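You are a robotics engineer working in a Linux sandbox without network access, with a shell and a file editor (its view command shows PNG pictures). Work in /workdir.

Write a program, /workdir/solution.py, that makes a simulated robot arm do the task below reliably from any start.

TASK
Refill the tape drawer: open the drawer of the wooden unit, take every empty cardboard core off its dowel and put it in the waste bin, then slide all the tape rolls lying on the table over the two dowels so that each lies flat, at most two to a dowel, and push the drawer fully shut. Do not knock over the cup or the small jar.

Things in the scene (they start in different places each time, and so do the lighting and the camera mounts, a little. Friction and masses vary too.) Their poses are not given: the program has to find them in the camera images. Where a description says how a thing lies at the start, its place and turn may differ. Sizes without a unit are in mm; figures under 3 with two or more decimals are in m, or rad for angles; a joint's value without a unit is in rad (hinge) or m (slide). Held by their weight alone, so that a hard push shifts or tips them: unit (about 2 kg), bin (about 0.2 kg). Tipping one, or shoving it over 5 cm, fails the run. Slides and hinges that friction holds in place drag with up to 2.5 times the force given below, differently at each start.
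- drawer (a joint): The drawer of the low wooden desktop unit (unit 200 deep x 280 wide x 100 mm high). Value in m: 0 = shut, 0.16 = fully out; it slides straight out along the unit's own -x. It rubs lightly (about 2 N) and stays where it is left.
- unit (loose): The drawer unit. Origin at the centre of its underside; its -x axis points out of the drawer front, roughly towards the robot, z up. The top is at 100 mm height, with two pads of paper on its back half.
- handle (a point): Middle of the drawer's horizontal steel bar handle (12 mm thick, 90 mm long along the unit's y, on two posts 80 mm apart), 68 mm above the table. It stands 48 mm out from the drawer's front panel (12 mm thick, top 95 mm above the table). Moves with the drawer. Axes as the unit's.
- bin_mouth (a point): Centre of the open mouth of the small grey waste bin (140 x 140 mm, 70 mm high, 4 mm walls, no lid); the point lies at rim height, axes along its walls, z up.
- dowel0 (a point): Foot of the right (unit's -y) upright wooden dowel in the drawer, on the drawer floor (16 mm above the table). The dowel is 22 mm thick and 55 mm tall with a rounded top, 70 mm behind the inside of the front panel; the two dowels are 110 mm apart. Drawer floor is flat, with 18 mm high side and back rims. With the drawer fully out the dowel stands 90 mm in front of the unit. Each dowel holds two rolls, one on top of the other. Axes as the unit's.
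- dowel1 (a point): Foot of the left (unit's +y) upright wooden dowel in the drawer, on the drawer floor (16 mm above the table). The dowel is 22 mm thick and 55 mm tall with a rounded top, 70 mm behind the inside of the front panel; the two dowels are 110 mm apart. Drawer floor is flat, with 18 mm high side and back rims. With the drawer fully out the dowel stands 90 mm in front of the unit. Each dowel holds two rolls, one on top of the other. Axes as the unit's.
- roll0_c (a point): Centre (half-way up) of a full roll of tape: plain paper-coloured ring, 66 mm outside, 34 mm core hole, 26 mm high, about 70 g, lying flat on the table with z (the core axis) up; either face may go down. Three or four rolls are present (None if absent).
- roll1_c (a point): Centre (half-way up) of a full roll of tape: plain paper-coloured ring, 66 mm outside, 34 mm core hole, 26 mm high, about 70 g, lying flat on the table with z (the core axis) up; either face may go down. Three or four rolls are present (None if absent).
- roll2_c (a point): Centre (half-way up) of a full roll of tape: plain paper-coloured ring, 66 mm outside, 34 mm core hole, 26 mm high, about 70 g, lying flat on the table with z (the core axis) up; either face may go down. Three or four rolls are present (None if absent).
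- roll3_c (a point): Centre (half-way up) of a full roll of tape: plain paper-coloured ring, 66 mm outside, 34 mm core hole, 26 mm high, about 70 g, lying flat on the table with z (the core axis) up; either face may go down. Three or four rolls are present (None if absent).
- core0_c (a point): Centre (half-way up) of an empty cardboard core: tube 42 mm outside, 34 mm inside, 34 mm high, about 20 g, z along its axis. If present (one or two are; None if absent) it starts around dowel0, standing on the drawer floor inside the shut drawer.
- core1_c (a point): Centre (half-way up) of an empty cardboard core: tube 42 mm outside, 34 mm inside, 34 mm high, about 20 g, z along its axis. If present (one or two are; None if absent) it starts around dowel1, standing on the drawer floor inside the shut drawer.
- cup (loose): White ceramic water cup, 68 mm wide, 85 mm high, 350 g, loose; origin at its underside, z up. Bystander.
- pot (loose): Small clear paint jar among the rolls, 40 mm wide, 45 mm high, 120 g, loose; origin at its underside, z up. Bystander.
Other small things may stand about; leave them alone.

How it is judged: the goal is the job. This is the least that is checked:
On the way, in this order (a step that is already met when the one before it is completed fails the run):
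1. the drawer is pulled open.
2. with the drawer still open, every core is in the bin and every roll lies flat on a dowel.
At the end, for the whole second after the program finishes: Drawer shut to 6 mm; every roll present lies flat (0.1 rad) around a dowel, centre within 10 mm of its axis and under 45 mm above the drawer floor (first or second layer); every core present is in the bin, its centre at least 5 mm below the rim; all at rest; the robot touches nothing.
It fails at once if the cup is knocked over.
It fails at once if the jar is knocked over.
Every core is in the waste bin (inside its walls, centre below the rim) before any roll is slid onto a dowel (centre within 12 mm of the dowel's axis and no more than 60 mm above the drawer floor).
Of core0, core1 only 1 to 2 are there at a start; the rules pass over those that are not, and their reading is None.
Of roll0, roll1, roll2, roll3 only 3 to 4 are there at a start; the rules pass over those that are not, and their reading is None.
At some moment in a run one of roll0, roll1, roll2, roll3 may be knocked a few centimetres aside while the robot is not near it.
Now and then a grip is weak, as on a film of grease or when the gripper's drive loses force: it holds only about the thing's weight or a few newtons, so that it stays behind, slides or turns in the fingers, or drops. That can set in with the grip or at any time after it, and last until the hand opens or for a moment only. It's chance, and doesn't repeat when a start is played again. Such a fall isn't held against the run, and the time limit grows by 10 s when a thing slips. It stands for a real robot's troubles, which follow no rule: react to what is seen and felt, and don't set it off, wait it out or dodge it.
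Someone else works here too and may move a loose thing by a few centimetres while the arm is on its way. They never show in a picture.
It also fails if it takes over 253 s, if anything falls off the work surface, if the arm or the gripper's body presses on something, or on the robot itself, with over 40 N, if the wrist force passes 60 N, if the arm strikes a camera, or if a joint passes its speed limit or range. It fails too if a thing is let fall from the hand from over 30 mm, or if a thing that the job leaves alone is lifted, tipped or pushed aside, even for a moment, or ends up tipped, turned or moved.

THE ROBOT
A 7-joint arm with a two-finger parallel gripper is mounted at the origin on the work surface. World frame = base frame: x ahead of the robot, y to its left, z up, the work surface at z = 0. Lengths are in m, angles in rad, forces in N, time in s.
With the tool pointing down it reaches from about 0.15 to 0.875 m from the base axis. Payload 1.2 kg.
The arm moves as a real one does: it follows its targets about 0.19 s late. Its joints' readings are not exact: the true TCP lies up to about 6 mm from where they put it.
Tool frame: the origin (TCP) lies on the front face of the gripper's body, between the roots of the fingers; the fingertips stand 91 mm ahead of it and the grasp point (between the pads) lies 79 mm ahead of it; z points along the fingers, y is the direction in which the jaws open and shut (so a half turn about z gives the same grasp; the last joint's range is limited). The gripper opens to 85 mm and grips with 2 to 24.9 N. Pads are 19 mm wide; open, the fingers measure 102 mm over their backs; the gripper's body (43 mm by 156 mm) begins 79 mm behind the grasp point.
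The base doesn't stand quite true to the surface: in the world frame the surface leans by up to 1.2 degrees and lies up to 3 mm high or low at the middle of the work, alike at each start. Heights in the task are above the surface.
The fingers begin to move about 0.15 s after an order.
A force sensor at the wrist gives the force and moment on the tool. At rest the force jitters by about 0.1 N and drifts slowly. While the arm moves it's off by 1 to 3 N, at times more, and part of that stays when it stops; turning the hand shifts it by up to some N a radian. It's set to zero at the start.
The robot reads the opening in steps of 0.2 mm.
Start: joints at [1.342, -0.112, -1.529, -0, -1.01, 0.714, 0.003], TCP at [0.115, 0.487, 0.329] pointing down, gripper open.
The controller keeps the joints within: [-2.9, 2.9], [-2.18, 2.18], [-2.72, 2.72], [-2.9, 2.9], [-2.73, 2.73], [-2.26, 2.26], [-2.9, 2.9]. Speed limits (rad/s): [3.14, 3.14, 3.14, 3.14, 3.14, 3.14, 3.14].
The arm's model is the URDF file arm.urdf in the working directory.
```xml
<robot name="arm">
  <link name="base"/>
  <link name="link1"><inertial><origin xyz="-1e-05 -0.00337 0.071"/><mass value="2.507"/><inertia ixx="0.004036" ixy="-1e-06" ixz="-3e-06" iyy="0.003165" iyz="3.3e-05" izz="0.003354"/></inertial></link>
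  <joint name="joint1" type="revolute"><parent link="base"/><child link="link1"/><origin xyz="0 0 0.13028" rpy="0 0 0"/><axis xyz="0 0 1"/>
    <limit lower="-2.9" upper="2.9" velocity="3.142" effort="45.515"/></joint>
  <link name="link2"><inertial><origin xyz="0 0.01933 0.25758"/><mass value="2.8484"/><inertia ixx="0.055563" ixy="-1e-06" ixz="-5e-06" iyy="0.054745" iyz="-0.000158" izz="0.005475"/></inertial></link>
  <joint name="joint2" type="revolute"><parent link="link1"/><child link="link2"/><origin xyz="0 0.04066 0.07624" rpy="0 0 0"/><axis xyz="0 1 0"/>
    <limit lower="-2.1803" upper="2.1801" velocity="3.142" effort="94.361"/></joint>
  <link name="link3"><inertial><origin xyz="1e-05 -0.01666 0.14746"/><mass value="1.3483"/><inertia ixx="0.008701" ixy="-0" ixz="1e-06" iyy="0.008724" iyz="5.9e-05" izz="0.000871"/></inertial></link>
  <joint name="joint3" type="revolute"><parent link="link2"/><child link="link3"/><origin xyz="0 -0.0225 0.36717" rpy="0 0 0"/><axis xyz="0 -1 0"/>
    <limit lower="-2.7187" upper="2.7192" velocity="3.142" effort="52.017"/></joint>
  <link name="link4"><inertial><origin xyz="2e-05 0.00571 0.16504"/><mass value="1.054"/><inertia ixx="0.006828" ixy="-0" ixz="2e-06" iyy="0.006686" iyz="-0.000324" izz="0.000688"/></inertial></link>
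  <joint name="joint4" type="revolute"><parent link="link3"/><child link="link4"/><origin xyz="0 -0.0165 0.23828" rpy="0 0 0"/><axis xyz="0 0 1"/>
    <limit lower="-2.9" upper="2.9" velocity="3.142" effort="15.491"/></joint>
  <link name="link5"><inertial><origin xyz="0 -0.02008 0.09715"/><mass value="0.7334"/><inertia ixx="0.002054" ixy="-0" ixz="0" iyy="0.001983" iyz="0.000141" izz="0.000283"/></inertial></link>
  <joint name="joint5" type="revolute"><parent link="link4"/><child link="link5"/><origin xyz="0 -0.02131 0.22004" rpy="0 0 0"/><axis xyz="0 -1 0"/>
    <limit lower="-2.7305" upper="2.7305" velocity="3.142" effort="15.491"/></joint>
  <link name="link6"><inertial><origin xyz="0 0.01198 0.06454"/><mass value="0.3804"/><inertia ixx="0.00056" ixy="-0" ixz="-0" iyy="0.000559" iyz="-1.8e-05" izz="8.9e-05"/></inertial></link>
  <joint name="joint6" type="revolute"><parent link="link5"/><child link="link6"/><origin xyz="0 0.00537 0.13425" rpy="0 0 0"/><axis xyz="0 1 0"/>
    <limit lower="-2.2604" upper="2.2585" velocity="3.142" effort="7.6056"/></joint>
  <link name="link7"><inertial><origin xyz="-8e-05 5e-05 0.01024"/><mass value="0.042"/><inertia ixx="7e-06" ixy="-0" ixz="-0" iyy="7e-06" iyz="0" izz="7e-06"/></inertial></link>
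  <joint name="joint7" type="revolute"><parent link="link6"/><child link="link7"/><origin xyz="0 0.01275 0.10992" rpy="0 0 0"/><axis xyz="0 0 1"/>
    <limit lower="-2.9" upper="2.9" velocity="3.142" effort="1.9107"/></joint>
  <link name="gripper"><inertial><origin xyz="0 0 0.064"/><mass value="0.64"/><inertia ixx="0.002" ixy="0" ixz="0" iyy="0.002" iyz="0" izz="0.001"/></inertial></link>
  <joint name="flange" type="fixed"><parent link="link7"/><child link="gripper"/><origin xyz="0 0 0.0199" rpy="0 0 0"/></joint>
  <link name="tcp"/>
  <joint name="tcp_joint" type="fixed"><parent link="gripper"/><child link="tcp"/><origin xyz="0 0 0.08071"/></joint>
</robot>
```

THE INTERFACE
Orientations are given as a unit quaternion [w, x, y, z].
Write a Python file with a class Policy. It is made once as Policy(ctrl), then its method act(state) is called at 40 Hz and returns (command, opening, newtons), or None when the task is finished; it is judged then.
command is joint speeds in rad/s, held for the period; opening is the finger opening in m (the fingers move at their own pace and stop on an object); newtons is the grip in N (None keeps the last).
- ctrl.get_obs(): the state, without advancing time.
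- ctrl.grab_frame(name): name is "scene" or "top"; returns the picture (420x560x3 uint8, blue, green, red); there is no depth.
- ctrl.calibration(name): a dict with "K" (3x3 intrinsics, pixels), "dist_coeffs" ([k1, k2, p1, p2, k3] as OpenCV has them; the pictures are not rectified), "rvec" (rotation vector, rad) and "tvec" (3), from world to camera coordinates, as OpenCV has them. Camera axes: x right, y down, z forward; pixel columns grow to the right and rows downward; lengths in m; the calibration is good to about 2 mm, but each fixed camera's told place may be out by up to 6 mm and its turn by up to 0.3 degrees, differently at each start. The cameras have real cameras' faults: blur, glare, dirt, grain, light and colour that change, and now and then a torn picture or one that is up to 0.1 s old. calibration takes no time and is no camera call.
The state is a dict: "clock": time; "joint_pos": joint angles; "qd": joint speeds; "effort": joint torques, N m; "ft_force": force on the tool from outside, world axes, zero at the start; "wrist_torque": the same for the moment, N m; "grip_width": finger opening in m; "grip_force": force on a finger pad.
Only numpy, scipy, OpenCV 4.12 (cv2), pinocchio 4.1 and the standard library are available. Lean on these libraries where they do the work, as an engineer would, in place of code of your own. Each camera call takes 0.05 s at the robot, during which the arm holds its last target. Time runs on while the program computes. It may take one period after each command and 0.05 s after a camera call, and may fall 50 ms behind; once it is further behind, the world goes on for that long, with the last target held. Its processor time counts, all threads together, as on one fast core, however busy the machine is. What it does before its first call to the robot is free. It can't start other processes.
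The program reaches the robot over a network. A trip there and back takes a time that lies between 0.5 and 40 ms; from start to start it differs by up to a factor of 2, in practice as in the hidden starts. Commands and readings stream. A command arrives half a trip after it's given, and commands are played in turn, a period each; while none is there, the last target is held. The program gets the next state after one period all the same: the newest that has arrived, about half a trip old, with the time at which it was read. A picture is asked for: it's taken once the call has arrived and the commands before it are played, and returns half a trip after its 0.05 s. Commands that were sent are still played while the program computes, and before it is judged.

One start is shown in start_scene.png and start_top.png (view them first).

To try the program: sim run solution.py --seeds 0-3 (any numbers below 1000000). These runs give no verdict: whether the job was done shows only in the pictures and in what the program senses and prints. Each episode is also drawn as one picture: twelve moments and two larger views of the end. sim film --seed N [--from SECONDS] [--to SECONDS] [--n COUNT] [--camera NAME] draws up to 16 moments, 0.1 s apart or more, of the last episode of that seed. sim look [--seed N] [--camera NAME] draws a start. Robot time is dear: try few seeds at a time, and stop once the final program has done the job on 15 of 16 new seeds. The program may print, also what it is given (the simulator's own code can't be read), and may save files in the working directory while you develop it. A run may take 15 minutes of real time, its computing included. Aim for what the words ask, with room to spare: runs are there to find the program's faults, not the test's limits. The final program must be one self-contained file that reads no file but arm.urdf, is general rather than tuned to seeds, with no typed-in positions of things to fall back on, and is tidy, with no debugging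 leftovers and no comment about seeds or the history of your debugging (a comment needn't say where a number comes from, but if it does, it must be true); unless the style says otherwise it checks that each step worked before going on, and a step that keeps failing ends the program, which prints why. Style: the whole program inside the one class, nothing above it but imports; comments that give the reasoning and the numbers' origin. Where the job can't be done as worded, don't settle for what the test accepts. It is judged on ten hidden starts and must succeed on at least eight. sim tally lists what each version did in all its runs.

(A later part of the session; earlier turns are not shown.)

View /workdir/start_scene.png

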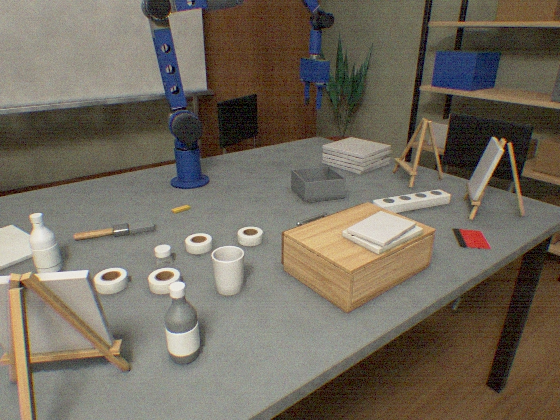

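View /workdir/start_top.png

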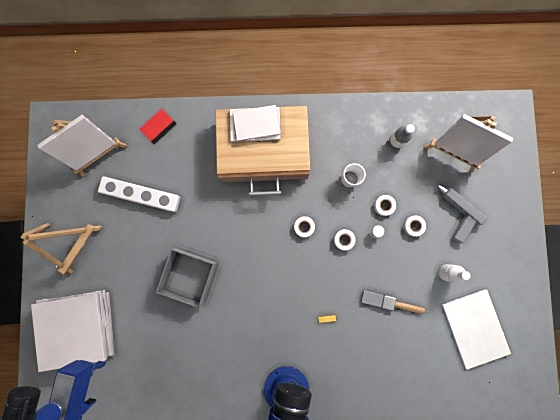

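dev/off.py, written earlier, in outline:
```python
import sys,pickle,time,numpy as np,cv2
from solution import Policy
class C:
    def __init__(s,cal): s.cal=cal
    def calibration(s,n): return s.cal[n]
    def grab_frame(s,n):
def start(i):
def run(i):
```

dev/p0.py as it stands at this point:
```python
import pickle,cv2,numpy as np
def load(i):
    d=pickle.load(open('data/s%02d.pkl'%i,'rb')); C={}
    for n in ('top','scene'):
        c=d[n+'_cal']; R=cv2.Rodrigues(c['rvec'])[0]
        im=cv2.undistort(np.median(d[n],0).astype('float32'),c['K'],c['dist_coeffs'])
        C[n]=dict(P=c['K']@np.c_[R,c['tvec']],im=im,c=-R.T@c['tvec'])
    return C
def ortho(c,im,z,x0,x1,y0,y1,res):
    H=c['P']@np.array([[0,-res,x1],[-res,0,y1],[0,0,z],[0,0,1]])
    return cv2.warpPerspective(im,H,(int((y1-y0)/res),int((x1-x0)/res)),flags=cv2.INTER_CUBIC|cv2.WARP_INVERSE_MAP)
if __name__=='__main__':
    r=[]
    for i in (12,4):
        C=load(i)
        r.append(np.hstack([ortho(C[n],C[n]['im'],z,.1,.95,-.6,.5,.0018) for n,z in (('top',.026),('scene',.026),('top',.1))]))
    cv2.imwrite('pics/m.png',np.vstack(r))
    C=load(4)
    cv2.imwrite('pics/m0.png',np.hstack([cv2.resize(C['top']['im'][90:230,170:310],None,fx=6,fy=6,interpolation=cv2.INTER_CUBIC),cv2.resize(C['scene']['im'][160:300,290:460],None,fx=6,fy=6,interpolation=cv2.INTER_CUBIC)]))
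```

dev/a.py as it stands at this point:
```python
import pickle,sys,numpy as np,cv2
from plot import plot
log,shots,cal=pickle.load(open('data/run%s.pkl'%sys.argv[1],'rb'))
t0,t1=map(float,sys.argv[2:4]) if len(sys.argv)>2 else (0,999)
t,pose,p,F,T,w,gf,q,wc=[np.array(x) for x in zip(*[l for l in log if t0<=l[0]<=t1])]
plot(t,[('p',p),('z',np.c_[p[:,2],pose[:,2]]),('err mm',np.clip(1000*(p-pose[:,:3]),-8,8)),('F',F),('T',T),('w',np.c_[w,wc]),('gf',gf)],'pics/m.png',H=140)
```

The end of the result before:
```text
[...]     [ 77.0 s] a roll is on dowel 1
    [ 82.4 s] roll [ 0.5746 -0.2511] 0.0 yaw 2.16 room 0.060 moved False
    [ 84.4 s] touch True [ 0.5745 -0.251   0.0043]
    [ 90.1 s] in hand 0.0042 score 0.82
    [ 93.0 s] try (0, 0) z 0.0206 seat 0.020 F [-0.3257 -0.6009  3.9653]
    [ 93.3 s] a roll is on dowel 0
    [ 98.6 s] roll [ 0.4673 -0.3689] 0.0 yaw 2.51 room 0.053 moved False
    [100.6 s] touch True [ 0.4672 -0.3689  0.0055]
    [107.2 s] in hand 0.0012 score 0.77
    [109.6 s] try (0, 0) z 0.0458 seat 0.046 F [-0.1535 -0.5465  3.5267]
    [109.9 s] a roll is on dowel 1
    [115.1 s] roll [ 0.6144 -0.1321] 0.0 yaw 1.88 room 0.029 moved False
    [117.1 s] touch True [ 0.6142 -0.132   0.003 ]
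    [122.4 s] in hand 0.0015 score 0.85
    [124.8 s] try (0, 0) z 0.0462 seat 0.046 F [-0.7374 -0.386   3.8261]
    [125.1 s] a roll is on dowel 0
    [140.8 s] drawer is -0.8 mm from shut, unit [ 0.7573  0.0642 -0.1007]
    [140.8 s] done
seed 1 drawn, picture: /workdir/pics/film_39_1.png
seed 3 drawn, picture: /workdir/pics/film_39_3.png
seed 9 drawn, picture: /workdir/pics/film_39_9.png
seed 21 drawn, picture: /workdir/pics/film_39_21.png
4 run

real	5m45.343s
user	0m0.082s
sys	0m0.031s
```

```bash
cd /workdir; cat > dev/g.py <<'E'
from off import *
import pinocchio as pin
ims=[]
for i in map(int,sys.argv[1:]):
  p,log,shots=run(i)
  for n,s in enumerate(shots):
    if not s.get('grip'): continue
    p.state=s['st']; goto(p,s); pin.framesForwardKinematics(p.model,p.data,s['st']['joint_pos']); H=p.data.oMf[p.tcp]; w=s['st']['grip_width']/2; cam=p.scene
    tip=H.act(np.array([0,0,.091]))-s['offset']
    o=p.project(cam,tip).astype(int)-[45,70]; K=4
    im=cv2.warpAffine(cam.img,np.array([[K,0,-K*o[0]],[0,K,-K*o[1]]],float),(90*K,90*K),flags=2).clip(0,255).astype('uint8')
    pts=[(x,y,0) for x in (-.0215,.0215) for y in (-.078,.078)]+[(x,sg*y,z) for x in (-.0095,.0095) for sg in (-1,1) for y in (w,w+.0085) for z in (.091,)]
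    P=lambda q:((p.project(cam,q)-o)*K).round().astype(int).tolist()
    for q in pts: cv2.circle(im,P(H.act(np.array(q))-s['offset']),2,(0,0,255),-1)
    for a in np.linspace(0,6.28,16): cv2.circle(im,P(np.r_[tip[:2]+.033*p.heading(a),.026]),1,(0,200,0),-1)
    cv2.putText(im,'%d %s'%(i,tip[:2]),(5,15),0,.5,(0,0,255)); ims.append(im)
ims+=[ims[0]*0]*(-len(ims)%5)
cv2.imwrite('pics/m0.png',np.vstack([np.hstack(ims[i:i+5]) for i in range(0,len(ims),5)]))
E
python3 dev/g.py 1 3 9 21; python3 dev/a.py 21 34 39; cp pics/m.png pics/a.png;  python3 dev/a.py 21 131 140; python3 -c "
import cv2,numpy as np
cv2.imwrite('pics/m.png',np.vstack([cv2.imread('pics/a.png')[280:840],cv2.imread('pics/m.png')[280:840]]))"
```

View /workdir/pics/m0.png

View /workdir/pics/m.png

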